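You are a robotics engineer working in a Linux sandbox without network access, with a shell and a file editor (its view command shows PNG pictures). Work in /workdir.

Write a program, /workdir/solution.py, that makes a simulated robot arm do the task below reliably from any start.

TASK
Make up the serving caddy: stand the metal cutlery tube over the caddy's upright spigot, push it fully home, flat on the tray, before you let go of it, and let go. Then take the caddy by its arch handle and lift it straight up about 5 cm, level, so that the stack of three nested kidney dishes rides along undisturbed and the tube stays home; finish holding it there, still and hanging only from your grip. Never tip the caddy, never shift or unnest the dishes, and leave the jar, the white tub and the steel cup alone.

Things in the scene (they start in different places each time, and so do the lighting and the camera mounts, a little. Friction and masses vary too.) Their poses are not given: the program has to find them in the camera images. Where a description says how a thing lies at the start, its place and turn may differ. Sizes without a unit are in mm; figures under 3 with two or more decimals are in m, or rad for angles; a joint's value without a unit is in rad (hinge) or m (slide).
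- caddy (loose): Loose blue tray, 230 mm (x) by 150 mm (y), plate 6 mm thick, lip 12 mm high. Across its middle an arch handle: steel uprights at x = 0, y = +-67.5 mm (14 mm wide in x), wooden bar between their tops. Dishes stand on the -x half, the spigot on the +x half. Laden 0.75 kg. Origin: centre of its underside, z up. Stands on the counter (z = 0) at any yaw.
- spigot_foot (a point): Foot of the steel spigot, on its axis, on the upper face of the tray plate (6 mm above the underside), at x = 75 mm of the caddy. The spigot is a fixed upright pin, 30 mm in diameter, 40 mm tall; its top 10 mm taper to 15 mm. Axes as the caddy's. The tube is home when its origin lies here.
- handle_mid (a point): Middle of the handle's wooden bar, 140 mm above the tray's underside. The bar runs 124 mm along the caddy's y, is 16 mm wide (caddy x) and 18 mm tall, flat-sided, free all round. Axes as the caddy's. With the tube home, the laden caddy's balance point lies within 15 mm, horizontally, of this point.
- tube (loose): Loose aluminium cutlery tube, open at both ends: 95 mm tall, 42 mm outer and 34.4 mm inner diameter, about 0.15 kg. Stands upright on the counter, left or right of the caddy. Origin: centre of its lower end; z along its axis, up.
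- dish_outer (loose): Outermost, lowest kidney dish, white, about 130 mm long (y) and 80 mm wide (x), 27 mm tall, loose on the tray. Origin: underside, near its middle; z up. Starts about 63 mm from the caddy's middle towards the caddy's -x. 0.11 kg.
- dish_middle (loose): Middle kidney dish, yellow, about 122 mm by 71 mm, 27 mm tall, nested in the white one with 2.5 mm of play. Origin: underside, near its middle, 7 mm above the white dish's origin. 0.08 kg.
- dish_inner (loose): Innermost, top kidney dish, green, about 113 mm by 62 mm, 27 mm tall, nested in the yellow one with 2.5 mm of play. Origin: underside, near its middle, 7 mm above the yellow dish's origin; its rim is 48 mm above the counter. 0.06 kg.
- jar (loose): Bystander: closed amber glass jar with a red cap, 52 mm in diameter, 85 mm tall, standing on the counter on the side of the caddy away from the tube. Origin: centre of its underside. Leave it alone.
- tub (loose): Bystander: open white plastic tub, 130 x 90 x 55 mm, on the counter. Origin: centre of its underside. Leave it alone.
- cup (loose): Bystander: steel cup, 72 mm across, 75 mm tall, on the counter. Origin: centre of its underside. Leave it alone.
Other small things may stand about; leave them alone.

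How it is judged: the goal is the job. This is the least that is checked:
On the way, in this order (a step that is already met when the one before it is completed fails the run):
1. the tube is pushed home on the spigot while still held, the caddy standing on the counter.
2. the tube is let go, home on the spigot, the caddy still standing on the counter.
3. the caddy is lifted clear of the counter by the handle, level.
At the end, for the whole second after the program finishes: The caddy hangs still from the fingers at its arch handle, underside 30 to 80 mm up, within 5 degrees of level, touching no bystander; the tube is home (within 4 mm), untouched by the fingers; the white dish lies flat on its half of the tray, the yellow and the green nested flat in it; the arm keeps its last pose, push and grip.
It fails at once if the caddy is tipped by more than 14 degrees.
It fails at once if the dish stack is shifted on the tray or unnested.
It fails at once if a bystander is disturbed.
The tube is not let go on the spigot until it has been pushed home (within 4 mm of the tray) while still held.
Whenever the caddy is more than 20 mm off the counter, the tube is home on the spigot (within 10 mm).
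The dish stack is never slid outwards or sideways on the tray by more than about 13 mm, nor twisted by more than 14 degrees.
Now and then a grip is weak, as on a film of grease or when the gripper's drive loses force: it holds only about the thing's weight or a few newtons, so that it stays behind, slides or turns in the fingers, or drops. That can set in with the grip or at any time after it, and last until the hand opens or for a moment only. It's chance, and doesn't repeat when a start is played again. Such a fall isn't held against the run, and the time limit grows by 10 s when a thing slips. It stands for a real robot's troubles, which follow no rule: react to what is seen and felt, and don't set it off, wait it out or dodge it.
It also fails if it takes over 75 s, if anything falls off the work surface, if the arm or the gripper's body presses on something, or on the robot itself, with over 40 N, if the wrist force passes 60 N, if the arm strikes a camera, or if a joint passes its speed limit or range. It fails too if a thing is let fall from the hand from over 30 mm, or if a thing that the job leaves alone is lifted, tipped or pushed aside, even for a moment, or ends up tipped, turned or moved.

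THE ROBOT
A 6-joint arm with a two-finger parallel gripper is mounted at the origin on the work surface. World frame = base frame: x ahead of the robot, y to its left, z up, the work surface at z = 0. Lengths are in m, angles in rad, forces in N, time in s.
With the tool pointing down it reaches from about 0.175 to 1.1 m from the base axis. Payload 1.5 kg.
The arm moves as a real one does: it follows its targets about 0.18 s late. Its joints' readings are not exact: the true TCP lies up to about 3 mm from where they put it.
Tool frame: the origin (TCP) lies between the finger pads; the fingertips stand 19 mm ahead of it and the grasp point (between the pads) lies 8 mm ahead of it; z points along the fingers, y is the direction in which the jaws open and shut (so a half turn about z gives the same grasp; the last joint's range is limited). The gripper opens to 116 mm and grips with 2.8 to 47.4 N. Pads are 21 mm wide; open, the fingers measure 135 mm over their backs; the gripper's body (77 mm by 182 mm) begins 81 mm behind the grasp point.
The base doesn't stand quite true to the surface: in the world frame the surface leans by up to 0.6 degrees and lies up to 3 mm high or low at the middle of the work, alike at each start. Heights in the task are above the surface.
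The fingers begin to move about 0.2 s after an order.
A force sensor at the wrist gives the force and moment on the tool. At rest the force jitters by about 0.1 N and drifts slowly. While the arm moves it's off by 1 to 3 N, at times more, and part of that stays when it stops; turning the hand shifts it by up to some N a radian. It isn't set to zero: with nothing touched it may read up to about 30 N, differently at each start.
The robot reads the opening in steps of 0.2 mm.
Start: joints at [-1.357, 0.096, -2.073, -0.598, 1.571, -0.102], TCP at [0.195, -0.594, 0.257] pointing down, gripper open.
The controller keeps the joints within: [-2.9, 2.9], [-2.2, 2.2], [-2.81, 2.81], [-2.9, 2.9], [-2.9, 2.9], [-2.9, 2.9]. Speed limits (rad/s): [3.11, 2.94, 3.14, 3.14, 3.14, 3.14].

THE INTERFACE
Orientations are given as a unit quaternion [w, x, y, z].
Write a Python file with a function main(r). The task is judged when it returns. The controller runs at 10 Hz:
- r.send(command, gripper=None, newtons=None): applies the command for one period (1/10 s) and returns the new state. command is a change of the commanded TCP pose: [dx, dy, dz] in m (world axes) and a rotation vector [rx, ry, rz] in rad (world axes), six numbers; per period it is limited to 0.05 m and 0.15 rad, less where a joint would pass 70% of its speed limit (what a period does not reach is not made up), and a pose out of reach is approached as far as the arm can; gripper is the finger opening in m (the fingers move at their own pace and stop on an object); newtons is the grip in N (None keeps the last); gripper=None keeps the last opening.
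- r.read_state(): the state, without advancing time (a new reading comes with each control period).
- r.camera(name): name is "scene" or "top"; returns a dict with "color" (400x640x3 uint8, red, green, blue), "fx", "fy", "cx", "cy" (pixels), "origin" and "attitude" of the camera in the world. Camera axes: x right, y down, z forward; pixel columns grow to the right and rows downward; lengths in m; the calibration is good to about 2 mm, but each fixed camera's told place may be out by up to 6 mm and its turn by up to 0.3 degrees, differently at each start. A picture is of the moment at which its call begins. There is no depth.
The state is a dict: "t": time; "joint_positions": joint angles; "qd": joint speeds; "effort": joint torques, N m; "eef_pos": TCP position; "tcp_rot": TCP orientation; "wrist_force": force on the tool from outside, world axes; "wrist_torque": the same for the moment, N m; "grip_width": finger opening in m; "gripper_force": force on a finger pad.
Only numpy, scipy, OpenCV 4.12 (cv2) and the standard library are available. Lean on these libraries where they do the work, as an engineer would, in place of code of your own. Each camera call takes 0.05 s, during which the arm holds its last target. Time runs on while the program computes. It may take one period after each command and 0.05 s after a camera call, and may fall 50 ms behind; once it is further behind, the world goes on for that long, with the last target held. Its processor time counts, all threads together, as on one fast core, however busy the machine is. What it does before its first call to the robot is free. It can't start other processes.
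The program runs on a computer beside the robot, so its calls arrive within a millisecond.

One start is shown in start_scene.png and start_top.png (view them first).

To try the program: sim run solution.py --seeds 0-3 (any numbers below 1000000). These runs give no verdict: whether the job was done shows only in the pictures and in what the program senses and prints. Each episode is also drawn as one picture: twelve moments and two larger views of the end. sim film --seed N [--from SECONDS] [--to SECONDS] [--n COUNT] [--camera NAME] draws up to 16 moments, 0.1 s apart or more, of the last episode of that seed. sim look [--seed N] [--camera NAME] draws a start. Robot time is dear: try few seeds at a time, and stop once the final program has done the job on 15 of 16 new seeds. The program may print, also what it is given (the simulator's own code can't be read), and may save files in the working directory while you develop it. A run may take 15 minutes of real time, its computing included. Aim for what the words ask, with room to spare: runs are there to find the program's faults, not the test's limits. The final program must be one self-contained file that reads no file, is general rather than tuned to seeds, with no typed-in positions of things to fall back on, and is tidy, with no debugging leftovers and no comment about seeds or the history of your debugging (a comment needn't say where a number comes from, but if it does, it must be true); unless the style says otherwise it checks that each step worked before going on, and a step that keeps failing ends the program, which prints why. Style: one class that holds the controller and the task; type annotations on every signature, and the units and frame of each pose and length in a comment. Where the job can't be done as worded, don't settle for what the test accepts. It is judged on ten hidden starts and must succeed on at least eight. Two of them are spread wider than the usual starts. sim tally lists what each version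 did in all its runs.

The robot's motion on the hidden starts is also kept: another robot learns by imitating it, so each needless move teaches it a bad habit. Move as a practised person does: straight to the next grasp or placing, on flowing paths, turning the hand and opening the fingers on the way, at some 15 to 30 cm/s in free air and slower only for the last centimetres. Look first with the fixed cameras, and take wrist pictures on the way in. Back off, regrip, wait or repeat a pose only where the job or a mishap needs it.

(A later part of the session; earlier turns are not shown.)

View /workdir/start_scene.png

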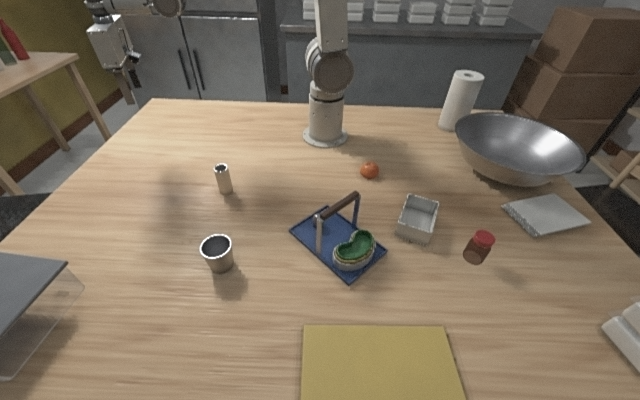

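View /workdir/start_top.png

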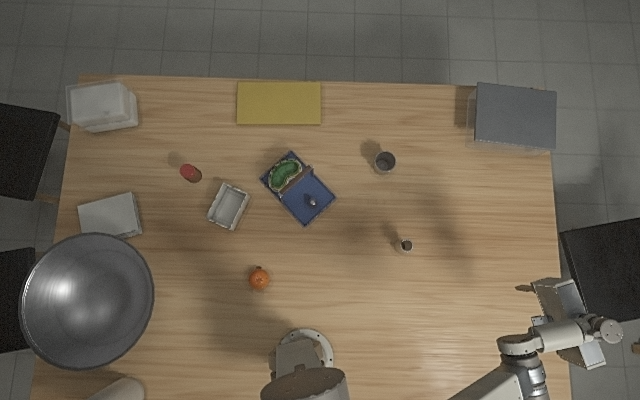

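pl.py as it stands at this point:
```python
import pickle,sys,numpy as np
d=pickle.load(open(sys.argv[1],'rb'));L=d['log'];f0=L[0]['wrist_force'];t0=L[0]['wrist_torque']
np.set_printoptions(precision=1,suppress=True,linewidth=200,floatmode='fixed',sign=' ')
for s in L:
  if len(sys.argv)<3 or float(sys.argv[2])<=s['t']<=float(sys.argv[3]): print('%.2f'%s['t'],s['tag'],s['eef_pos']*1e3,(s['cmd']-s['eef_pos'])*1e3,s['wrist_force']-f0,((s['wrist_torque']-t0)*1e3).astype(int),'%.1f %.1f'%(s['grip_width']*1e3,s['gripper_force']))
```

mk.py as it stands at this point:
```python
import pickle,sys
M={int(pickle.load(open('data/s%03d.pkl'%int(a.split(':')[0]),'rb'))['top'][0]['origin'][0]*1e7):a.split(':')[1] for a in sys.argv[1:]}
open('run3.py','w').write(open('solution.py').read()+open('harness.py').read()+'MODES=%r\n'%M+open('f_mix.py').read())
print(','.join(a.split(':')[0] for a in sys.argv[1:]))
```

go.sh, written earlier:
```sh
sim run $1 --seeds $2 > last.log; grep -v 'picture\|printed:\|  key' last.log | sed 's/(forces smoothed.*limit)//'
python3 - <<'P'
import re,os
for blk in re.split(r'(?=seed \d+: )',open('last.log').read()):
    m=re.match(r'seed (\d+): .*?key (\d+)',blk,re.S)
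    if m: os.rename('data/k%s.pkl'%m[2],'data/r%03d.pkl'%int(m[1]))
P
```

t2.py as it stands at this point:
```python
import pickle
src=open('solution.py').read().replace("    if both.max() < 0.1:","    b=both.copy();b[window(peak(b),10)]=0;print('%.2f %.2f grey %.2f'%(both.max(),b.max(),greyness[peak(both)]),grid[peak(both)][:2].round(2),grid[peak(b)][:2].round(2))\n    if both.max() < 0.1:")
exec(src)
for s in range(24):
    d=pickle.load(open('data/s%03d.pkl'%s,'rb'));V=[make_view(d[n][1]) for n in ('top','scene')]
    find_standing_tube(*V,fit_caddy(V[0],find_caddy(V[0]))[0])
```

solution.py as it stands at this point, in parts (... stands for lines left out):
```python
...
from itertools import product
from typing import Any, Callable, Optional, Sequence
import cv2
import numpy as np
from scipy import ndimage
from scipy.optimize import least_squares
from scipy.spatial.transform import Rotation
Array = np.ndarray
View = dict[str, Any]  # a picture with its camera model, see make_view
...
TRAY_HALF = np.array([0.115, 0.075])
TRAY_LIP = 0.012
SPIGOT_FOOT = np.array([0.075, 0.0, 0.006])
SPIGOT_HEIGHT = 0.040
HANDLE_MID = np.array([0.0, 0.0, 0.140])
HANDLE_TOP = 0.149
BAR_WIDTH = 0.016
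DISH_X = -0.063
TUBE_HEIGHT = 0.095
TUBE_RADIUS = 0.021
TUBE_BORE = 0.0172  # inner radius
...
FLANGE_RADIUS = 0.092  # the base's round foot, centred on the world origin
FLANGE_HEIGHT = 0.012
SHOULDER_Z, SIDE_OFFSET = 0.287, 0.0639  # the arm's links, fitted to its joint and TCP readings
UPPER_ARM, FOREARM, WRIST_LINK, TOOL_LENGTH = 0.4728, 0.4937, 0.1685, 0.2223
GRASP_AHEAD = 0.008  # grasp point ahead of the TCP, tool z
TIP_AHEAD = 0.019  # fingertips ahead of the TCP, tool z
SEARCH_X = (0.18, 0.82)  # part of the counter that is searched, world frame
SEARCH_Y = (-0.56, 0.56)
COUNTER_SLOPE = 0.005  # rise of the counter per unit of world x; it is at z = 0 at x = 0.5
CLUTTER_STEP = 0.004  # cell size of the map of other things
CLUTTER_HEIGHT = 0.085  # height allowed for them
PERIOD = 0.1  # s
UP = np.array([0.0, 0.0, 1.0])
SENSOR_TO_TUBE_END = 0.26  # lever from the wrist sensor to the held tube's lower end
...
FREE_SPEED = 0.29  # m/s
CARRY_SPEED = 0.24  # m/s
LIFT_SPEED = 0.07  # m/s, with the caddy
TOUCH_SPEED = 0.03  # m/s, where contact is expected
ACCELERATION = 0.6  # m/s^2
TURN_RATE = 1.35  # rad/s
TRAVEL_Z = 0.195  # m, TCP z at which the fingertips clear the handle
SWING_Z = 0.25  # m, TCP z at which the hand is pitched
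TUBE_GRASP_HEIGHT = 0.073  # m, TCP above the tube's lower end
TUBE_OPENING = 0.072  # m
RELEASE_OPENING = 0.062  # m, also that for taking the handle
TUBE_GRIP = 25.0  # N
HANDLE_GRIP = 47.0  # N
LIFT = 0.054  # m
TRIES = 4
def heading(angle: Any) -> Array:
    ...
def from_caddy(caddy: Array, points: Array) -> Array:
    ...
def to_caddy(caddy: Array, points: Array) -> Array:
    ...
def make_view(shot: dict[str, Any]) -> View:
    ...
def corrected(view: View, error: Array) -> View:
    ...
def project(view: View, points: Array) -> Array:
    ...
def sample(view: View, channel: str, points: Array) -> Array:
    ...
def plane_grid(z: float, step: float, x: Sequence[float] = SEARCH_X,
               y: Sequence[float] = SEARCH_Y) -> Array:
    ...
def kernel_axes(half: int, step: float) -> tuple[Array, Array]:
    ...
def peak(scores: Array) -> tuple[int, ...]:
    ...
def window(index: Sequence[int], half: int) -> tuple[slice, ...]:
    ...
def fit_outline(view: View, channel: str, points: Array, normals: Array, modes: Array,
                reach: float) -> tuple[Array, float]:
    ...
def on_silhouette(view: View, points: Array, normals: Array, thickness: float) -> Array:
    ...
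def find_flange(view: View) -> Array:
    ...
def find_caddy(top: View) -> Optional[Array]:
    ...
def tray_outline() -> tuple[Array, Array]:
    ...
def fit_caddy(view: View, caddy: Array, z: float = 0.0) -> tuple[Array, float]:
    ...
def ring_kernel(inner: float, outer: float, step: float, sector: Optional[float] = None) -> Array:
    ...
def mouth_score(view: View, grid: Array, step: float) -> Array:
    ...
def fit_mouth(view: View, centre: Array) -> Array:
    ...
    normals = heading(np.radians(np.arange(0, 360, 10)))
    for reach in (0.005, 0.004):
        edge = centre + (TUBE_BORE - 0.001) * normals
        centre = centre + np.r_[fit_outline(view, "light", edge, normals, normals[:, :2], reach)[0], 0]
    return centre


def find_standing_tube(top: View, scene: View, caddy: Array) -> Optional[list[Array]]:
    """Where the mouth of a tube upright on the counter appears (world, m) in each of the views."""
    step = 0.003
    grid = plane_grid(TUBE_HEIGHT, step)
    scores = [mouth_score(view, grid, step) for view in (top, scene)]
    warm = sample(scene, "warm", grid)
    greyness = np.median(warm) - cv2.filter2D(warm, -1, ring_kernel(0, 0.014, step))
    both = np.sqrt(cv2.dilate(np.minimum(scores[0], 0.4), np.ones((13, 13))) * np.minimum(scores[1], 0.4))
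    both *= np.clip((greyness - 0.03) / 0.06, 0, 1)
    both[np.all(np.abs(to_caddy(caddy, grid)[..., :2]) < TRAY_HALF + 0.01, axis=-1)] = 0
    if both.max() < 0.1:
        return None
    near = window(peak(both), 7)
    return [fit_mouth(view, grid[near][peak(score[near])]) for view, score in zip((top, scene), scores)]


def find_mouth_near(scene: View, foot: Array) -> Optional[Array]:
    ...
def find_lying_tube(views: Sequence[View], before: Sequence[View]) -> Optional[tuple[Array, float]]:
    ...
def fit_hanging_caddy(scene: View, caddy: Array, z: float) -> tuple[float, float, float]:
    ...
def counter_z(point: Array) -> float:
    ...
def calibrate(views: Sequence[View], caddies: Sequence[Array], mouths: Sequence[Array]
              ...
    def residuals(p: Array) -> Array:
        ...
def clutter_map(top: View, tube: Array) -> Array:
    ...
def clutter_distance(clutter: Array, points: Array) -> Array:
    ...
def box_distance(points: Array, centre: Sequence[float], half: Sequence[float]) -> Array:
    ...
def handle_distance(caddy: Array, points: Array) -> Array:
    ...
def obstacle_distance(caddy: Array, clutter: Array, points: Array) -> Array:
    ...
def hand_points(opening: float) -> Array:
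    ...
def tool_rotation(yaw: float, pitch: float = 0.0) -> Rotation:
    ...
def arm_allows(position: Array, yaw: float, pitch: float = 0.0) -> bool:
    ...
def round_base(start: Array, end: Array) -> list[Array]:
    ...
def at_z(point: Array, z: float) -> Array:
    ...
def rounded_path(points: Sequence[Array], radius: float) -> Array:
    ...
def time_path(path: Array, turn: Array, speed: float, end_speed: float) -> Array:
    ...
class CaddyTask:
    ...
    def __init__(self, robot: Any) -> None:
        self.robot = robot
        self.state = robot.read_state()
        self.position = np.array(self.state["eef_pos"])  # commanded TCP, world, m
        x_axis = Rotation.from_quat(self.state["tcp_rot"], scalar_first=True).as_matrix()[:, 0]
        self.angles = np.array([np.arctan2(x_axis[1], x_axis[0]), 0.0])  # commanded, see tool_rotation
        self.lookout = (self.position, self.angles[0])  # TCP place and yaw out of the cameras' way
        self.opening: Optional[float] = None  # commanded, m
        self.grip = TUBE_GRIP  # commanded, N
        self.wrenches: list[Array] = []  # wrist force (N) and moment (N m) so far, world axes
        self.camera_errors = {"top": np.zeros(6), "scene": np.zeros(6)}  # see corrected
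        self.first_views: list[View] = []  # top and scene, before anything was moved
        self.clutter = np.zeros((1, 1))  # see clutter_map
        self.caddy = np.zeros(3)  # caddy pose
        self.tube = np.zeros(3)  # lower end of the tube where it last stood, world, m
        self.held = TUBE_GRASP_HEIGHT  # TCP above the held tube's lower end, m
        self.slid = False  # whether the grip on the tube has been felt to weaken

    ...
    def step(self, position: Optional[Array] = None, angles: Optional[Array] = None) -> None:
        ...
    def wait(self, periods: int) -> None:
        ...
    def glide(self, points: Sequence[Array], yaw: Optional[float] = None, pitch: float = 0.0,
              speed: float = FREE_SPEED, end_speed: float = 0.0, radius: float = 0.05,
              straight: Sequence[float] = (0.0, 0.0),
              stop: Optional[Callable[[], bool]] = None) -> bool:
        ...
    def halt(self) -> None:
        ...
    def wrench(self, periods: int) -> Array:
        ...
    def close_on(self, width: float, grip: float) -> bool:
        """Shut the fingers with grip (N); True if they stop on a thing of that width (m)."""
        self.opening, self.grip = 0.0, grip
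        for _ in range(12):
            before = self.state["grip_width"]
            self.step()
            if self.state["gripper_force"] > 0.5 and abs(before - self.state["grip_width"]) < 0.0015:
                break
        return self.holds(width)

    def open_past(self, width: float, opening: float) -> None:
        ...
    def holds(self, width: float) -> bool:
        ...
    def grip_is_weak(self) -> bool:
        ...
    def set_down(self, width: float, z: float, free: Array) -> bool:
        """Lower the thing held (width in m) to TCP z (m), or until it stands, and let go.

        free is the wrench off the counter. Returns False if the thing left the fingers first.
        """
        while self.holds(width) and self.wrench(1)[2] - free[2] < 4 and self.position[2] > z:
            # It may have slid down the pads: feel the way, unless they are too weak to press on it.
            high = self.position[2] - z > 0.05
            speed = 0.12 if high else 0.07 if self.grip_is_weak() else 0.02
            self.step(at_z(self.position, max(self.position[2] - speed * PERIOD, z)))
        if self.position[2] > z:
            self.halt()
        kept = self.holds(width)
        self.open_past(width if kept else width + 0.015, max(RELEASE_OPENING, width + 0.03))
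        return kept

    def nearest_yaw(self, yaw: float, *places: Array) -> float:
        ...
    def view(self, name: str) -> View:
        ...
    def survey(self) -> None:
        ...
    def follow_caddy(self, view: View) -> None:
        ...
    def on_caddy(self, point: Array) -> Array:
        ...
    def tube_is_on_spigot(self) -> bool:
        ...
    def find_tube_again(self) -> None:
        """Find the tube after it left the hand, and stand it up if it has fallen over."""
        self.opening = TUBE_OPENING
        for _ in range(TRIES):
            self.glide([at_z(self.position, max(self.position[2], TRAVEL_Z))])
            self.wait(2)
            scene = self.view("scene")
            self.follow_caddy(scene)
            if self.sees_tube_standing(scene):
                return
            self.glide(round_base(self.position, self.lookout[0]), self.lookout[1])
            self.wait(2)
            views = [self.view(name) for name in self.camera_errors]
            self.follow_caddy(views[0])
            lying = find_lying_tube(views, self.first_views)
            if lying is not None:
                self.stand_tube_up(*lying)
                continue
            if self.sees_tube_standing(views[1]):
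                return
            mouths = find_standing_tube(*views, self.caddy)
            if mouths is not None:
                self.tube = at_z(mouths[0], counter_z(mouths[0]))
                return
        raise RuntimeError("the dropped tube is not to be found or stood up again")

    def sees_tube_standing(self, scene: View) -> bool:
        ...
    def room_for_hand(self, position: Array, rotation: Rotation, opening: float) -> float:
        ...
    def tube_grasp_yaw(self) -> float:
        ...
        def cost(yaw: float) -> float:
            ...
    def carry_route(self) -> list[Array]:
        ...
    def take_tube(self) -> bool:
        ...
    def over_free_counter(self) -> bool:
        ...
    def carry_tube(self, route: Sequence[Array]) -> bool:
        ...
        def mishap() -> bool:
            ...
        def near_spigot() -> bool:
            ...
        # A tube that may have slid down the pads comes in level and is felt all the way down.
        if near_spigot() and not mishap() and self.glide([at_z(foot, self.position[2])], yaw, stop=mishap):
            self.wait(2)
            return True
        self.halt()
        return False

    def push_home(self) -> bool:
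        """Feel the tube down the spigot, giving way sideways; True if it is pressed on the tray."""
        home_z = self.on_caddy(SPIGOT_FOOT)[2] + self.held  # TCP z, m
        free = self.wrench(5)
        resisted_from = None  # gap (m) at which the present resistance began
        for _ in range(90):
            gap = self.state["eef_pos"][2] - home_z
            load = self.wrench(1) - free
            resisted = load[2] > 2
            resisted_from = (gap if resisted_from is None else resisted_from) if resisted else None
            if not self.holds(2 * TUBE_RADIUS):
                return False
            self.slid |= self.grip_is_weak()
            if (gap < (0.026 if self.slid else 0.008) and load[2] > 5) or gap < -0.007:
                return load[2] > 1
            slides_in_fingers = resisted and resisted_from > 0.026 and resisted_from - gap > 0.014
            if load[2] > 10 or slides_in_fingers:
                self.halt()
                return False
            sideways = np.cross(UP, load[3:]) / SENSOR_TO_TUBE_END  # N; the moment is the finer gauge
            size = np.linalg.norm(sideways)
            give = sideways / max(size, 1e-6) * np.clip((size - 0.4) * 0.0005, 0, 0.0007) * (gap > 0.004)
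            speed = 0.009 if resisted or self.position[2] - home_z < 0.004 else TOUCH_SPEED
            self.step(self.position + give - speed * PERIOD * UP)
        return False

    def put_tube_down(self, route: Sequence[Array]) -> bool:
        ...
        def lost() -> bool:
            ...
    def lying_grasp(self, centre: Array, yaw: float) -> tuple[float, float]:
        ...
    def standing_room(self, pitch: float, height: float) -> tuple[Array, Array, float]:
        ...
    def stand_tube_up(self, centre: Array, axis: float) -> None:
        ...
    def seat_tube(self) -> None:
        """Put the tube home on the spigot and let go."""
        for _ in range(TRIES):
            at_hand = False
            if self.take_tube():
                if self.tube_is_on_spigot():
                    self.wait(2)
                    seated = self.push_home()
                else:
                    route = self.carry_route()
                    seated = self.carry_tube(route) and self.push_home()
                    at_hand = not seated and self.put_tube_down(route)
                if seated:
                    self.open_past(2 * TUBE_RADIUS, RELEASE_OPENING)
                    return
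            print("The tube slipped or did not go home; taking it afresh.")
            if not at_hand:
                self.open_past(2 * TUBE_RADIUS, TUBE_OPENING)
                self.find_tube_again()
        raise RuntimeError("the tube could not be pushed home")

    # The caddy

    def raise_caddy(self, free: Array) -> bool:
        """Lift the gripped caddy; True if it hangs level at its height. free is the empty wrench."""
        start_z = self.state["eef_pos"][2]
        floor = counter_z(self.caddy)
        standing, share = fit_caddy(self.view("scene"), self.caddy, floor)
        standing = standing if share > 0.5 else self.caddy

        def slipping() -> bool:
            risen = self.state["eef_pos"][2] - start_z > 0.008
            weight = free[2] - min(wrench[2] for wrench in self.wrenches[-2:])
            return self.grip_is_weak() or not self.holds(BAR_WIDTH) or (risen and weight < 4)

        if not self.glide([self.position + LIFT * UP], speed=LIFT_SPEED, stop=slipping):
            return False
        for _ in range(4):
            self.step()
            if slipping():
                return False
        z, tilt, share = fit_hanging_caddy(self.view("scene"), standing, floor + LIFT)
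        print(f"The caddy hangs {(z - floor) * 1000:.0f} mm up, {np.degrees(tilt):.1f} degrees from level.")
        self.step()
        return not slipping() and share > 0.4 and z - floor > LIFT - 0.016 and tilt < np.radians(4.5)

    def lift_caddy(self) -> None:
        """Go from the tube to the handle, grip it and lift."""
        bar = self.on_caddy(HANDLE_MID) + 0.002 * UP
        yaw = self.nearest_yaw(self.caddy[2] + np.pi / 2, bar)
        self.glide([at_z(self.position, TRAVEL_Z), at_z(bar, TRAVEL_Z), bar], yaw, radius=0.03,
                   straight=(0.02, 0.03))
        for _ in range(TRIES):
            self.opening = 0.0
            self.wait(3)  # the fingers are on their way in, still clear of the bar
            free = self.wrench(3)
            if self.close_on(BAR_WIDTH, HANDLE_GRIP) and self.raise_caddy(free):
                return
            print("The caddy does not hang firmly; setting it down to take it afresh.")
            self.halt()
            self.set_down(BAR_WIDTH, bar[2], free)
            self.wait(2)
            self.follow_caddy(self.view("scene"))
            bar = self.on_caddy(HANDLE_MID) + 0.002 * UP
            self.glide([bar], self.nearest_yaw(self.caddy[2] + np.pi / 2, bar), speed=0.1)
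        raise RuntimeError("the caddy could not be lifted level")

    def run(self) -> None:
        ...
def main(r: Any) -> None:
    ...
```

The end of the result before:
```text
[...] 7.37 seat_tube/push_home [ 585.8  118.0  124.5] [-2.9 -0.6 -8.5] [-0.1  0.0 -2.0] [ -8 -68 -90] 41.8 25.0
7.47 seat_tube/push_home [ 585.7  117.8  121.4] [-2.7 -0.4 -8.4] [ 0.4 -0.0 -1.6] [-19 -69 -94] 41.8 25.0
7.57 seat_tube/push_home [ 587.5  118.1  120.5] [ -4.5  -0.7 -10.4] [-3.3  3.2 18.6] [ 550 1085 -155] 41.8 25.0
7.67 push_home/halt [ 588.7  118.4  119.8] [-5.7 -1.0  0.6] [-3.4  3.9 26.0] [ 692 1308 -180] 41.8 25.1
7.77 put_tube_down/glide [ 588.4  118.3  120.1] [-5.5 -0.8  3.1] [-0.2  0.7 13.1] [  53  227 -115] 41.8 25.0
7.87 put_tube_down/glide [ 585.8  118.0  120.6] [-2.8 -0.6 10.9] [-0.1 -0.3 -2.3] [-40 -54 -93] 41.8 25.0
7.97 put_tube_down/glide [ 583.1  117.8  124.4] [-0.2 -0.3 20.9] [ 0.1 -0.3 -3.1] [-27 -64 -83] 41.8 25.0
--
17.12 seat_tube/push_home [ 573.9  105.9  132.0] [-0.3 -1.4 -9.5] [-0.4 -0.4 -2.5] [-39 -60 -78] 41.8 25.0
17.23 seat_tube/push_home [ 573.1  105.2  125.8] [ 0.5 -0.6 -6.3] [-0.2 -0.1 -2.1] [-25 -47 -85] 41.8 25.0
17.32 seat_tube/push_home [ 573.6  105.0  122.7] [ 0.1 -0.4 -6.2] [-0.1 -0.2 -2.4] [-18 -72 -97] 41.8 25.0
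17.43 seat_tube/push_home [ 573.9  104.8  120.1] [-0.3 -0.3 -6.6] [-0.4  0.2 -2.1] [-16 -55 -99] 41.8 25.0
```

```bash
cd /workdir; python3 pl.py data/r020.pkl | awk '{print $1,$2}' | uniq -f1 | tr '\n' ' '; python3 pl.py data/r020.pkl 3.7 4.6; python3 - <<'E'
def rep(s,a,b):
    assert s.count(a)==1,(a,s.count(a)); return s.replace(a,b)
def body(s,start,end,new):
    i=s.index(start); j=s.index(end,i); return s[:i]+new+s[j:]
s=open('solution.py').read()
s=body(s,"            # It may have slid down the pads","            self.step(at_z(self.position, max(","""            # It may have slid down the pads and land early, which only a weak grip cushions.
            left = self.position[2] - z
            speed = 0.12 if left > 0.055 else 0.06 if left > 0.018 and self.grip_is_weak() else 0.02
""")
s=body(s,'    greyness = np.median(warm)',"    both = np.sqrt",'''    bore = cv2.filter2D(warm, -1, ring_kernel(0, 0.014, step))
    around = cv2.filter2D(warm, -1, ring_kernel(0.027, 0.031, step))
''')
s=rep(s,"    both *= np.clip((greyness - 0.03) / 0.06, 0, 1)\n","""    both *= np.clip((np.median(warm) - bore - 0.03) / 0.06, 0, 1)  # the bore is greyer than wood
    both *= np.clip(0.5 + (around - bore) / 0.1, 0.5, 1)  # and usually than what lies behind it
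""")
s=rep(s,'''            before = self.state["grip_width"]
''','''            if self.state["gripper_force"] < 0.5:
                self.empty = self.wrench(3)
            before = self.state["grip_width"]
''')
s=rep(s,"        self.camera_errors = {","        self.empty = np.zeros(6)  # the same just before the last grip\n        self.camera_errors = {")
s=rep(s,'''    def push_home(self) -> bool:
        """Feel the tube down the spigot, giving way sideways; True if it is pressed on the tray."""
''','''    def push_home(self, free: Array) -> bool:
        """Feel the tube down the spigot, giving way sideways; True if it is pressed on the tray.

        free is the wrench without contact.
        """
''')
s=rep(s,"        free = self.wrench(5)\n","")
s=rep(s,"""                    self.wait(2)
                    seated = self.push_home()""","""                    seated = self.push_home(self.empty)""")
s=rep(s,"and self.push_home()","and self.push_home(self.wrench(5))")
s=rep(s,'''    def raise_caddy(self, free: Array) -> bool:
        """Lift the gripped caddy; True if it hangs level at its height. free is the empty wrench."""''','''    def raise_caddy(self) -> bool:
        """Lift the gripped caddy; True if it hangs level at its height."""''')
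s=rep(s,"weight = free[2]","weight = self.empty[2]")
s=body(s,"            self.opening = 0.0\n            self.wait(3)","            if self.close_on(BAR","")
s=rep(s,"self.raise_caddy(free)","self.raise_caddy()")
s=rep(s,"bar[2], free)","bar[2], self.empty)")
open('solution.py','w').write(s)
E
sed -i 's/greyness\[peak(both)\]/0/' t2.py; python3 t2.py | awk '{printf "%s/%s ",$1,$2}'; sed -n '/^class/,$p' solution.py
```

```text
0.82 take_tube/glide 3.23 take_tube/close_on 3.83 carry_tube/glide 3.92 carry_tube/halt 4.03 put_tube_down/set_down 4.12 set_down/open_past 4.53 take_tube/glide 4.62 take_tube/close_on 5.22 carry_tube/glide 8.12 seat_tube/push_home 8.43 set_down/halt 8.53 set_down/open_past 8.93 seat_tube/open_past 9.03 find_tube_again/glide 9.72 find_tube_again/wait 9.97 take_tube/glide 10.88 take_tube/close_on 11.47 seat_tube/wait 11.68 seat_tube/push_home 11.97 seat_tube/open_past 12.28 lift_caddy/glide 14.28 lift_caddy/wait 14.57 lift_caddy/close_on 15.03 raise_caddy/glide 15.93 lift_caddy/raise_caddy 3.73 take_tube/close_on [ 509.2 -325.7   75.1] [-1.2  0.3 -2.1] [-1.5  1.1  7.2] [ 334  436    0] 41.0 25.0
3.83 carry_tube/glide [ 509.2 -325.6   75.0] [-1.1  0.2  0.9] [ 0.4 -0.4  0.6] [ 30 -82  -4] 41.0 13.3
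3.92 carry_tube/halt [ 509.2 -325.6   75.0] [-1.1  0.2  0.0] [ 0.2 -0.2  1.1] [ 44 -81 -21] 41.0 11.7
4.03 put_tube_down/set_down [ 509.2 -325.6   75.0] [-1.1  0.2 -0.9] [ 0.3 -0.3  0.7] [  27 -113   -6] 41.0 11.7
4.12 set_down/open_past [ 509.2 -325.6   75.0] [-1.1  0.2 -0.9] [ 0.6 -0.7  1.4] [  -9 -141   -9] 41.0 11.7
4.22 set_down/open_past [ 509.0 -325.5   74.8] [-0.9  0.0 -0.7] [ 0.8 -0.3  1.6] [  12 -188  -13] 41.0 11.7
4.33 set_down/open_past [ 508.7 -325.2   74.5] [-0.6 -0.2 -0.4] [ 0.2 -0.2  0.5] [ 23  11 -13] 49.0 0.0
4.42 set_down/open_past [ 508.7 -325.2   74.5] [-0.6 -0.2 -0.4] [ 0.1 -0.3  0.6] [ 9 12 -6] 61.5 0.0
4.53 take_tube/glide [ 508.7 -325.2   74.5] [-0.6 -0.2 -1.4] [ 0.2 -0.4  0.5] [15 17 -2] 70.5 0.0
0.37/0.08 0.33/0.08 0.39/0.11 0.40/0.07 0.40/0.05 0.40/0.09 0.40/0.07 0.31/0.08 0.34/0.06 0.34/0.09 0.30/0.06 0.28/0.07 0.32/0.08 0.40/0.07 0.40/0.08 0.36/0.08 0.40/0.08 0.40/0.08 0.33/0.13 0.34/0.11 0.40/0.08 0.33/0.06 0.24/0.06 0.23/0.05 class CaddyTask:
    """The arm's controller and the task. A step that keeps failing raises RuntimeError."""

    def __init__(self, robot: Any) -> None:
        self.robot = robot
        self.state = robot.read_state()
        self.position = np.array(self.state["eef_pos"])  # commanded TCP, world, m
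        x_axis = Rotation.from_quat(self.state["tcp_rot"], scalar_first=True).as_matrix()[:, 0]
        self.angles = np.array([np.arctan2(x_axis[1], x_axis[0]), 0.0])  # commanded, see tool_rotation
        self.lookout = (self.position, self.angles[0])  # TCP place and yaw out of the cameras' way
        self.opening: Optional[float] = None  # commanded, m
        self.grip = TUBE_GRIP  # commanded, N
        self.wrenches: list[Array] = []  # wrist force (N) and moment (N m) so far, world axes
        self.empty = np.zeros(6)  # the same just before the last grip
        self.camera_errors = {"top": np.zeros(6), "scene": np.zeros(6)}  # see corrected
        self.first_views: list[View] = []  # top and scene, before anything was moved
        self.clutter = np.zeros((1, 1))  # see clutter_map
        self.caddy = np.zeros(3)  # caddy pose
        self.tube = np.zeros(3)  # lower end of the tube where it last stood, world, m
        self.held = TUBE_GRASP_HEIGHT  # TCP above the held tube's lower end, m
        self.slid = False  # whether the grip on the tube has been felt to weaken

    # Controller

    def step(self, position: Optional[Array] = None, angles: Optional[Array] = None) -> None:
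        """Command a TCP position (world, m) and (yaw, pitch) (rad) for one period; by default the last."""
        position = self.position if position is None else position
        angles = self.angles if angles is None else angles
        turn = (tool_rotation(*angles) * tool_rotation(*self.angles).inv()).as_rotvec()
        self.state = self.robot.send(np.r_[position - self.position, turn],
                                     gripper=self.opening, newtons=self.grip)
        self.position, self.angles = position, angles
        self.wrenches.append(np.r_[self.state["wrist_force"], self.state["wrist_torque"]])

    def wait(self, periods: int) -> None:
        """Hold the pose."""
        for _ in range(periods):
            self.step()

    def glide(self, points: Sequence[Array], yaw: Optional[float] = None, pitch: float = 0.0,
              speed: float = FREE_SPEED, end_speed: float = 0.0, radius: float = 0.05,
              straight: Sequence[float] = (0.0, 0.0),
              stop: Optional[Callable[[], bool]] = None) -> bool:
        """Move the TCP past points (world, m) on a rounded path, turning to yaw and pitch (rad).

        Speeds are in m/s. The hand does not turn on the first and last straight (m) of the path.
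        Returns False if stop ended the move early.
        """
        path = rounded_path([self.position, *points], radius)
        along = np.r_[0, np.cumsum(np.linalg.norm(np.diff(path, axis=0), axis=1))]
        if along[-1] < 0.001:
            return True
        first = self.angles
        turn = np.array([first[0] if yaw is None else yaw, pitch]) - first
        margins = np.array(straight) * min(1, 0.85 * along[-1] / max(sum(straight), 1e-6))
        share = np.clip((along - margins[0]) / (along[-1] - margins.sum()), 0, 1)
        share = share * share * (3 - 2 * share)
        effort = np.linalg.norm(turn * [1, 2])  # pitching swings the whole arm, so it goes at half rate
        index = np.arange(len(path))
        for i in time_path(path, share * effort, speed, end_speed):
            self.step(np.array([np.interp(i, index, axis) for axis in path.T]),
                      first + turn * np.interp(i, index, share))
            if stop is not None and stop():
                return False
        return True

    def halt(self) -> None:
        """Stop rising or sinking at once: take back what the lagging arm has not yet done."""
        lead = np.clip(self.position[2] - self.state["eef_pos"][2], -0.03, 0.03)
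        self.step(self.position - lead * UP)

    def wrench(self, periods: int) -> Array:
        """Median wrist force (N) and moment (N m) of the last periods, world axes."""
        return np.median(self.wrenches[-periods:], axis=0)

    def close_on(self, width: float, grip: float) -> bool:
        """Shut the fingers with grip (N); True if they stop on a thing of that width (m)."""
        self.opening, self.grip = 0.0, grip
        for _ in range(12):
            if self.state["gripper_force"] < 0.5:
                self.empty = self.wrench(3)
            before = self.state["grip_width"]
            self.step()
            if self.state["gripper_force"] > 0.5 and abs(before - self.state["grip_width"]) < 0.0015:
                break
        return self.holds(width)

    def open_past(self, width: float, opening: float) -> None:
        """Open the fingers towards opening (m) until they are clear of a thing of that width (m)."""
        self.opening = opening
        for _ in range(12):
            self.step()
            if self.state["grip_width"] > width + 0.007:
                return
        raise RuntimeError("the fingers do not open")

    def holds(self, width: float) -> bool:
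        """Whether the fingers still rest on a thing of that width (m)."""
        return abs(self.state["grip_width"] - width) < 0.004

    def grip_is_weak(self) -> bool:
        """Whether the pads press much less than they were told to."""
        return bool(self.state["gripper_force"] < 0.8 * self.grip)

    def set_down(self, width: float, z: float, free: Array) -> bool:
        """Lower the thing held (width in m) to TCP z (m), or until it stands, and let go.

        free is the wrench off the counter. Returns False if the thing left the fingers first.
        """
        while self.holds(width) and self.wrench(1)[2] - free[2] < 4 and self.position[2] > z:
            # It may have slid down the pads and land early, which only a weak grip cushions.
            left = self.position[2] - z
            speed = 0.12 if left > 0.055 else 0.06 if left > 0.018 and self.grip_is_weak() else 0.02
            self.step(at_z(self.position, max(self.position[2] - speed * PERIOD, z)))
        if self.position[2] > z:
            self.halt()
        kept = self.holds(width)
        self.open_past(width if kept else width + 0.015, max(RELEASE_OPENING, width + 0.03))
        return kept

    def nearest_yaw(self, yaw: float, *places: Array) -> float:
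        """Of yaw (rad) and its half turns, the nearest that the wrist can take over all world points."""
        options = [option for option in yaw + np.pi * np.arange(-3, 4)
                   if all(arm_allows(at_z(place, TRAVEL_Z), option) for place in places)]
        if not options:
            raise RuntimeError("a thing is out of the arm's reach")
        return min(options, key=lambda option: abs(option - self.angles[0]))

    # Looking

    def view(self, name: str) -> View:
        """A new picture from a fixed camera, with the camera's pose corrected."""
        return corrected(make_view(self.robot.camera(name)), self.camera_errors[name])

    def survey(self) -> None:
        """Find the caddy and the tube, and correct the cameras' poses."""
        for _ in range(TRIES):
            views = [self.view(name) for name in self.camera_errors]
            rough = find_caddy(views[0])
            if rough is None:
                continue
            caddies, shares = zip(*(fit_caddy(view, rough) for view in views))
            mouths = find_standing_tube(*views, caddies[0])
            if mouths is not None and min(shares) > 0.5:
                break
        else:
            raise RuntimeError("the caddy and the upright tube are not both to be seen")
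        self.caddy, tube, errors = calibrate(views, caddies, mouths)
        self.tube = at_z(tube, counter_z(tube))
        self.camera_errors = dict(zip(self.camera_errors, errors))
        self.first_views = [corrected(view, error) for view, error in zip(views, errors)]
        self.clutter = clutter_map(self.first_views[0], self.tube)

    def follow_caddy(self, view: View) -> None:
        """Take over the standing caddy's pose from a view if it has been pushed."""
        caddy, share = fit_caddy(view, self.caddy, counter_z(self.caddy))
        moved = np.linalg.norm((caddy - self.caddy) * [1, 1, TRAY_HALF[0]])
        if share > 0.5 and moved > 0.005:
            self.caddy = caddy

    def on_caddy(self, point: Array) -> Array:
        """World position (m) of a point of the caddy as it stands on the counter."""
        place = from_caddy(self.caddy, point)
        return place + counter_z(place) * UP

    def tube_is_on_spigot(self) -> bool:
        """Whether the tube was last seen standing on the spigot."""
        return bool(np.linalg.norm(self.tube - self.on_caddy(SPIGOT_FOOT)) < 0.02)

    def find_tube_again(self) -> None:
        """Find the tube after it left the hand, and stand it up if it has fallen over."""
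        self.opening = TUBE_OPENING
        for _ in range(TRIES):
            self.glide([at_z(self.position, max(self.position[2], TRAVEL_Z))])
            self.wait(2)
            scene = self.view("scene")
            self.follow_caddy(scene)
            if self.sees_tube_standing(scene):
                return
            self.glide(round_base(self.position, self.lookout[0]), self.lookout[1])
            self.wait(2)
            views = [self.view(name) for name in self.camera_errors]
            self.follow_caddy(views[0])
            lying = find_lying_tube(views, self.first_views)
            if lying is not None:
                self.stand_tube_up(*lying)
                continue
            if self.sees_tube_standing(views[1]):
                return
            mouths = find_standing_tube(*views, self.caddy)
            if mouths is not None:
                self.tube = at_z(mouths[0], counter_z(mouths[0]))
                return
        raise RuntimeError("the dropped tube is not to be found or stood up again")

    def sees_tube_standing(self, scene: View) -> bool:
        """Look for the tube where it last stood and on the spigot, and note where it is."""
        for foot in (self.tube, self.on_caddy(SPIGOT_FOOT)):
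            found = find_mouth_near(scene, foot)
            if found is not None:
                self.tube = found
                return True
        return False

    # The tube

    def room_for_hand(self, position: Array, rotation: Rotation, opening: float) -> float:
        """Least distance (m) from other things of the hand at a TCP pose (world, m) and opening (m)."""
        points = position + rotation.apply(hand_points(opening))
        return float(obstacle_distance(self.caddy, self.clutter, points).min())

    def tube_grasp_yaw(self) -> float:
        """Yaw (rad) for taking the tube: that for the spigot, or the nearest with room for the hand."""
        for_spigot = self.nearest_yaw(self.caddy[2], self.tube, self.on_caddy(SPIGOT_FOOT))
        if self.tube_is_on_spigot():
            return for_spigot

        def cost(yaw: float) -> float:
            room = self.room_for_hand(self.tube + TUBE_GRASP_HEIGHT * UP, tool_rotation(yaw), TUBE_OPENING)
            return abs(yaw - for_spigot) + 300 * max(0.02 - room, 0)

        options = for_spigot + np.radians(np.arange(-170, 171, 10))
        return min((yaw for yaw in options if arm_allows(at_z(self.tube, TRAVEL_Z), yaw)), key=cost)

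    def carry_route(self) -> list[Array]:
        """TCP points (world, m) from above the tube's place to above the spigot, round the handle."""
        foot = self.on_caddy(SPIGOT_FOOT)
        side = np.copysign(0.14, to_caddy(self.caddy, self.tube)[1])
        near, far = (from_caddy(self.caddy, np.array([[-0.06, y, 0], [0.06, y, 0]])) for y in (side, -side))
        for detour in ([], near[1:], near, far[1:], far):
            route = [self.tube, *detour, foot]
            track = rounded_path([at_z(point, 0) for point in route], 0.05)
            if handle_distance(self.caddy, track).min() > 0.047 and np.linalg.norm(track, axis=1).min() > 0.315:
                break
        else:
            return [at_z(point, HANDLE_TOP + 0.05 + self.held) for point in (self.tube, foot)]
        beside = np.any(np.abs(to_caddy(self.caddy, track)[:, :2]) > TRAY_HALF + 0.05, axis=1)
        crosses_things = np.any((clutter_distance(self.clutter, track) < 0.035) & beside)
        headroom = 0.075 if crosses_things else 0.04
        return [at_z(point, foot[2] + SPIGOT_HEIGHT + headroom + self.held) for point in route]

    def take_tube(self) -> bool:
        """Reach for the standing tube and grip it."""
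        grasp = self.tube + TUBE_GRASP_HEIGHT * UP
        self.opening = TUBE_OPENING
        distance = np.linalg.norm((grasp - self.position)[:2])
        if distance < 0.02 and self.position[2] < grasp[2] + 0.05:
            self.glide([grasp], speed=0.1)
        else:
            self.glide([*round_base(self.position, at_z(grasp, TRAVEL_Z)), grasp], self.tube_grasp_yaw(),
                       radius=0.07, straight=(0, 0.08))
        gripped = self.close_on(2 * TUBE_RADIUS, TUBE_GRIP)
        self.held, self.slid = self.state["eef_pos"][2] - self.tube[2], False
        return gripped

    def over_free_counter(self) -> bool:
        """Whether the tube could be put straight down from the commanded position."""
        return bool(np.linalg.norm((self.position - self.tube)[:2]) < 0.012
                    or clutter_distance(self.clutter, self.position)[0] > 0.06
                    and handle_distance(self.caddy, at_z(self.position, 0)) > 0.11)

    def carry_tube(self, route: Sequence[Array]) -> bool:
        """Bring the tube over the spigot's tip; False if it has to be put down or is lost."""
        foot = self.on_caddy(SPIGOT_FOOT)
        yaw = self.nearest_yaw(self.caddy[2], foot)

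        def mishap() -> bool:
            self.slid |= self.grip_is_weak()
            lifted = self.state["eef_pos"][2] - self.held - self.tube[2] > 0.03
            bumped = lifted and np.linalg.norm((self.wrench(1) - self.wrench(5))[:3]) > 5
            return bumped or not self.holds(2 * TUBE_RADIUS) or (self.slid and self.over_free_counter())

        def near_spigot() -> bool:
            return bool(np.linalg.norm((self.position - foot)[:2]) < 0.045)

        if self.glide([*route, foot + (self.held + SPIGOT_HEIGHT + 0.004) * UP], yaw, speed=CARRY_SPEED,
                      end_speed=TOUCH_SPEED, straight=(0.05, 0.04),
                      stop=lambda: mishap() or (self.slid and near_spigot())):
            return True
        # A tube that may have slid down the pads comes in level and is felt all the way down.
        if near_spigot() and not mishap() and self.glide([at_z(foot, self.position[2])], yaw, stop=mishap):
            self.wait(2)
            return True
        self.halt()
        return False

    def push_home(self, free: Array) -> bool:
        """Feel the tube down the spigot, giving way sideways; True if it is pressed on the tray.

        free is the wrench without contact.
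        """
        home_z = self.on_caddy(SPIGOT_FOOT)[2] + self.held  # TCP z, m
        resisted_from = None  # gap (m) at which the present resistance began
        for _ in range(90):
            gap = self.state["eef_pos"][2] - home_z
            load = self.wrench(1) - free
            resisted = load[2] > 2
            resisted_from = (gap if resisted_from is None else resisted_from) if resisted else None
            if not self.holds(2 * TUBE_RADIUS):
                return False
            self.slid |= self.grip_is_weak()
            if (gap < (0.026 if self.slid else 0.008) and load[2] > 5) or gap < -0.007:
                return load[2] > 1
            slides_in_fingers = resisted and resisted_from > 0.026 and resisted_from - gap > 0.014
            if load[2] > 10 or slides_in_fingers:
                self.halt()
                return False
            sideways = np.cross(UP, load[3:]) / SENSOR_TO_TUBE_END  # N; the moment is the finer gauge
            size = np.linalg.norm(sideways)
            give = sideways / max(size, 1e-6) * np.clip((size - 0.4) * 0.0005, 0, 0.0007) * (gap > 0.004)
            speed = 0.009 if resisted or self.position[2] - home_z < 0.004 else TOUCH_SPEED
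            self.step(self.position + give - speed * PERIOD * UP)
        return False

    def put_tube_down(self, route: Sequence[Array]) -> bool:
        """Stand the tube on the counter, going back along the route if there is no room below.

        True if it was never taken from its place and the open fingers are still about it.
        """
        def lost() -> bool:
            return not self.holds(2 * TUBE_RADIUS)

        unmoved = np.linalg.norm((self.position - self.tube)[:2]) < 0.012
        if not lost() and not self.over_free_counter():
            nearest = np.argmin([np.linalg.norm((point - self.position)[:2]) for point in route])
            back = route[:min(nearest + 1, len(route) - 1)][::-1]
            z = max(route[0][2], self.position[2] + 0.065)
            self.glide([at_z(point, z) for point in (self.position, *back)], self.tube_grasp_yaw(),
                       speed=CARRY_SPEED, radius=0.02, straight=(0.06, 0), stop=lost)
            self.wait(2)
        elif not lost() and not unmoved:
            self.tube = at_z(self.position, counter_z(self.position))
        floor = self.tube[2] + self.held - (0.001 if unmoved else 0.005)
        return self.set_down(2 * TUBE_RADIUS, floor, self.wrench(3)) and unmoved

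    def lying_grasp(self, centre: Array, yaw: float) -> tuple[float, float]:
        """The roomiest slanted grasp of a tube lying at centre (world, m) along yaw (rad).

        Returns the hand's pitch (rad) and the grasp's distance (m) from the centre along yaw.
        """
        best, choice = -np.inf, (0.0, 0.0)
        for lean, shift, side in product(np.radians([45, 35, 55]), (0.012, 0, 0.025, -0.012, -0.025), (1, -1)):
            point, hand = centre + side * shift * heading(yaw), tool_rotation(yaw, side * lean)
            way_in = [point - hand.apply([0, 0, GRASP_AHEAD + back]) for back in (0.0, 0.03, 0.06)]
            if not all(arm_allows(tcp, yaw, side * lean) for tcp in (*way_in, at_z(way_in[-1], SWING_Z))):
                continue
            room = min(0.015, *(self.room_for_hand(tcp, hand, RELEASE_OPENING) for tcp in way_in))
            if room > best + 0.001:
                best, choice = room, (side * lean, side * shift)
        if best < -0.002:
            raise RuntimeError("the dropped tube lies where the hand has no room to take it")
        return choice

    def standing_room(self, pitch: float, height: float) -> tuple[Array, Array, float]:
        """The nearest free place for a tube held height (m) above its end with the hand at pitch (rad).

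        Returns the place on the counter and the TCP position (world, m), and the hand's yaw (rad).
        """
        places = plane_grid(0, 0.03, (0.38, 0.7), (-0.42, 0.42)).reshape(-1, 3)
        places = places[(clutter_distance(self.clutter, places) > 0.07)
                        & (handle_distance(self.caddy, places) > 0.13)]
        for place in sorted(places, key=lambda point: np.linalg.norm((point - self.position)[:2])):
            place = at_z(place, counter_z(place))
            for yaw in self.angles[0] + np.radians([0, 35, -35, 70, -70, 105, -105, 140, -140]):
                hand = tool_rotation(yaw, pitch)
                tcp = place + height * UP - hand.apply(GRASP_AHEAD * UP)
                sideways_or_out = np.sign(pitch) * heading(yaw) @ place > -0.2 * np.linalg.norm(place)
                if (sideways_or_out and arm_allows(tcp, yaw, pitch)
                        and self.room_for_hand(tcp, hand, TUBE_OPENING) > 0.035):
                    return place, tcp, yaw
        raise RuntimeError("there is no room on the counter to stand the dropped tube up")

    def stand_tube_up(self, centre: Array, axis: float) -> None:
        """Take the tube lying at centre (x, y in m) along axis (rad) aslant, and stand it up."""
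        on_tray = np.all(np.abs(to_caddy(self.caddy, at_z(centre, 0))[:2]) < TRAY_HALF)
        centre = at_z(centre, counter_z(centre) + on_tray * SPIGOT_FOOT[2] + TUBE_RADIUS + 0.004)
        yaw = axis + np.pi * np.round((np.arctan2(centre[1], centre[0]) - axis) / np.pi)
        pitch, shift = self.lying_grasp(centre, yaw)
        fingers = tool_rotation(yaw, pitch).apply(UP)  # direction in which they point
        grasp = centre + shift * heading(yaw) - GRASP_AHEAD * fingers
        back = grasp - 0.06 * fingers
        self.opening = RELEASE_OPENING
        self.glide(round_base(self.position, at_z(back, SWING_Z)), yaw)
        self.glide([back, grasp], yaw, pitch, radius=0.03, straight=(0, 0.18))
        self.wait(1)
        if not self.close_on(2 * TUBE_RADIUS, TUBE_GRIP):
            self.open_past(2 * TUBE_RADIUS, RELEASE_OPENING)
            self.glide([back, at_z(back, SWING_Z)], radius=0.02, straight=(0.18, 0))
            return
        upright = pitch - np.sign(pitch) * np.pi / 2
        self.tube, stand, yaw = self.standing_room(upright, TUBE_HEIGHT / 2 + np.sign(pitch) * shift)
        self.glide([back, at_z(back, SWING_Z), at_z(stand, SWING_Z), stand + 0.02 * UP], yaw, upright,
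                   speed=CARRY_SPEED, straight=(0.18, 0.08), stop=lambda: not self.holds(2 * TUBE_RADIUS))
        self.wait(2)
        self.set_down(2 * TUBE_RADIUS, stand[2] - 0.02, self.wrench(2))
        self.glide([at_z(self.position, max(SWING_Z, self.position[2] + 0.04))], straight=(0.07, 0))

    def seat_tube(self) -> None:
        """Put the tube home on the spigot and let go."""
        for _ in range(TRIES):
            at_hand = False
            if self.take_tube():
                if self.tube_is_on_spigot():
                    seated = self.push_home(self.empty)
                else:
                    route = self.carry_route()
                    seated = self.carry_tube(route) and self.push_home(self.wrench(5))
                    at_hand = not seated and self.put_tube_down(route)
                if seated:
                    self.open_past(2 * TUBE_RADIUS, RELEASE_OPENING)
                    return
            print("The tube slipped or did not go home; taking it afresh.")
            if not at_hand:
                self.open_past(2 * TUBE_RADIUS, TUBE_OPENING)
                self.find_tube_again()
        raise RuntimeError("the tube could not be pushed home")

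    # The caddy

    def raise_caddy(self) -> bool:
        """Lift the gripped caddy; True if it hangs level at its height."""
        start_z = self.state["eef_pos"][2]
        floor = counter_z(self.caddy)
        standing, share = fit_caddy(self.view("scene"), self.caddy, floor)
        standing = standing if share > 0.5 else self.caddy

        def slipping() -> bool:
            risen = self.state["eef_pos"][2] - start_z > 0.008
            weight = self.empty[2] - min(wrench[2] for wrench in self.wrenches[-2:])
            return self.grip_is_weak() or not self.holds(BAR_WIDTH) or (risen and weight < 4)

        if not self.glide([self.position + LIFT * UP], speed=LIFT_SPEED, stop=slipping):
            return False
        for _ in range(4):
            self.step()
            if slipping():
                return False
        z, tilt, share = fit_hanging_caddy(self.view("scene"), standing, floor + LIFT)
        print(f"The caddy hangs {(z - floor) * 1000:.0f} mm up, {np.degrees(tilt):.1f} degrees from level.")
        self.step()
        return not slipping() and share > 0.4 and z - floor > LIFT - 0.016 and tilt < np.radians(4.5)

    def lift_caddy(self) -> None:
        """Go from the tube to the handle, grip it and lift."""
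        bar = self.on_caddy(HANDLE_MID) + 0.002 * UP
        yaw = self.nearest_yaw(self.caddy[2] + np.pi / 2, bar)
        self.glide([at_z(self.position, TRAVEL_Z), at_z(bar, TRAVEL_Z), bar], yaw, radius=0.03,
                   straight=(0.02, 0.03))
        for _ in range(TRIES):
            if self.close_on(BAR_WIDTH, HANDLE_GRIP) and self.raise_caddy():
                return
            print("The caddy does not hang firmly; setting it down to take it afresh.")
            self.halt()
            self.set_down(BAR_WIDTH, bar[2], self.empty)
            self.wait(2)
            self.follow_caddy(self.view("scene"))
            bar = self.on_caddy(HANDLE_MID) + 0.002 * UP
            self.glide([bar], self.nearest_yaw(self.caddy[2] + np.pi / 2, bar), speed=0.1)
        raise RuntimeError("the caddy could not be lifted level")

    def run(self) -> None:
        """Do the task."""
        self.survey()
        self.seat_tube()
        self.lift_caddy()


def main(r: Any) -> None:
    """Entry point."""
    try:
        CaddyTask(r).run()
    except RuntimeError as reason:
        print(f"Stopped: {reason}.")
```

```bash
cd /workdir; python3 - <<'E'
def rep(s,a,b):
    assert s.count(a)==1,(a,s.count(a)); return s.replace(a,b)
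def body(s,start,end,new):
    i=s.index(start); j=s.index(end,i); return s[:i]+new+s[j:]
s=open('solution.py').read()
s=body(s,"            if (gap < (0.026 if","                self.halt()\n                return False\n            sideways",'''            on_tip = resisted and resisted_from > 0.026
            if (not on_tip and gap < (0.026 if self.slid else 0.008) and load[2] > 5) or gap < -0.007:
                return bool(load[2] > 1)
            if load[2] > 10 or (on_tip and resisted_from - gap > 0.014):  # stuck, or sliding up the pads
''')
s=rep(s,'''caddy: Array) -> Optional[list[Array]]:
    """Where the mouth of a tube upright on the counter appears (world, m) in each of the views."""''','''caddy: Array, least: float) -> Optional[list[Array]]:
    """Where an upright tube's mouth appears (world, m) in each view; None if none scores least."""''')
s=rep(s,"both.max() < 0.1:","both.max() < least:")
s=rep(s,"find_standing_tube(*views, caddies[0])","find_standing_tube(*views, caddies[0], least=0.1)")
s=rep(s,"find_standing_tube(*views, self.caddy)","find_standing_tube(*views, self.caddy, least=0.17)")
open('solution.py','w').write(s)
E
bash go.sh run3.py $(python3 mk.py 3:mid 15:drop 20:idrop 21:drop)
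```

```text
seed 3: ran (21.85 s, 0.6 s of it while the program computed)
  peaks : {'wrist_N': 15.37, 'joint_speed': 0.42}
    mode mid
    The tube slipped or did not go home; taking it afresh.
    The caddy hangs 52 mm up, 0.1 degrees from level.
seed 15: ran (38.03 s, 0.82 s of it while the program computed)
  peaks : {'wrist_N': 29.12, 'joint_speed': 0.43}
    mode drop
    The tube slipped or did not go home; taking it afresh.
    The caddy hangs 54 mm up, 0.4 degrees from level.
seed 20: ran (17.17 s, 0.72 s of it while the program computed)
  peaks : {'wrist_N': 9.27, 'joint_speed': 0.48}
    mode idrop
    The tube slipped or did not go home; taking it afresh.
    The tube slipped or did not go home; taking it afresh.
    The caddy hangs 51 mm up, 0.5 degrees from level.
seed 21: ran (37.38 s, 0.88 s of it while the program computed)
  peaks : {'wrist_N': 23.91, 'joint_speed': 0.51}
    mode drop
    The tube slipped or did not go home; taking it afresh.
    The caddy does not hang firmly; setting it down to take it afresh.
    The caddy hangs 57 mm up, 1.5 degrees from level.
4 run
```

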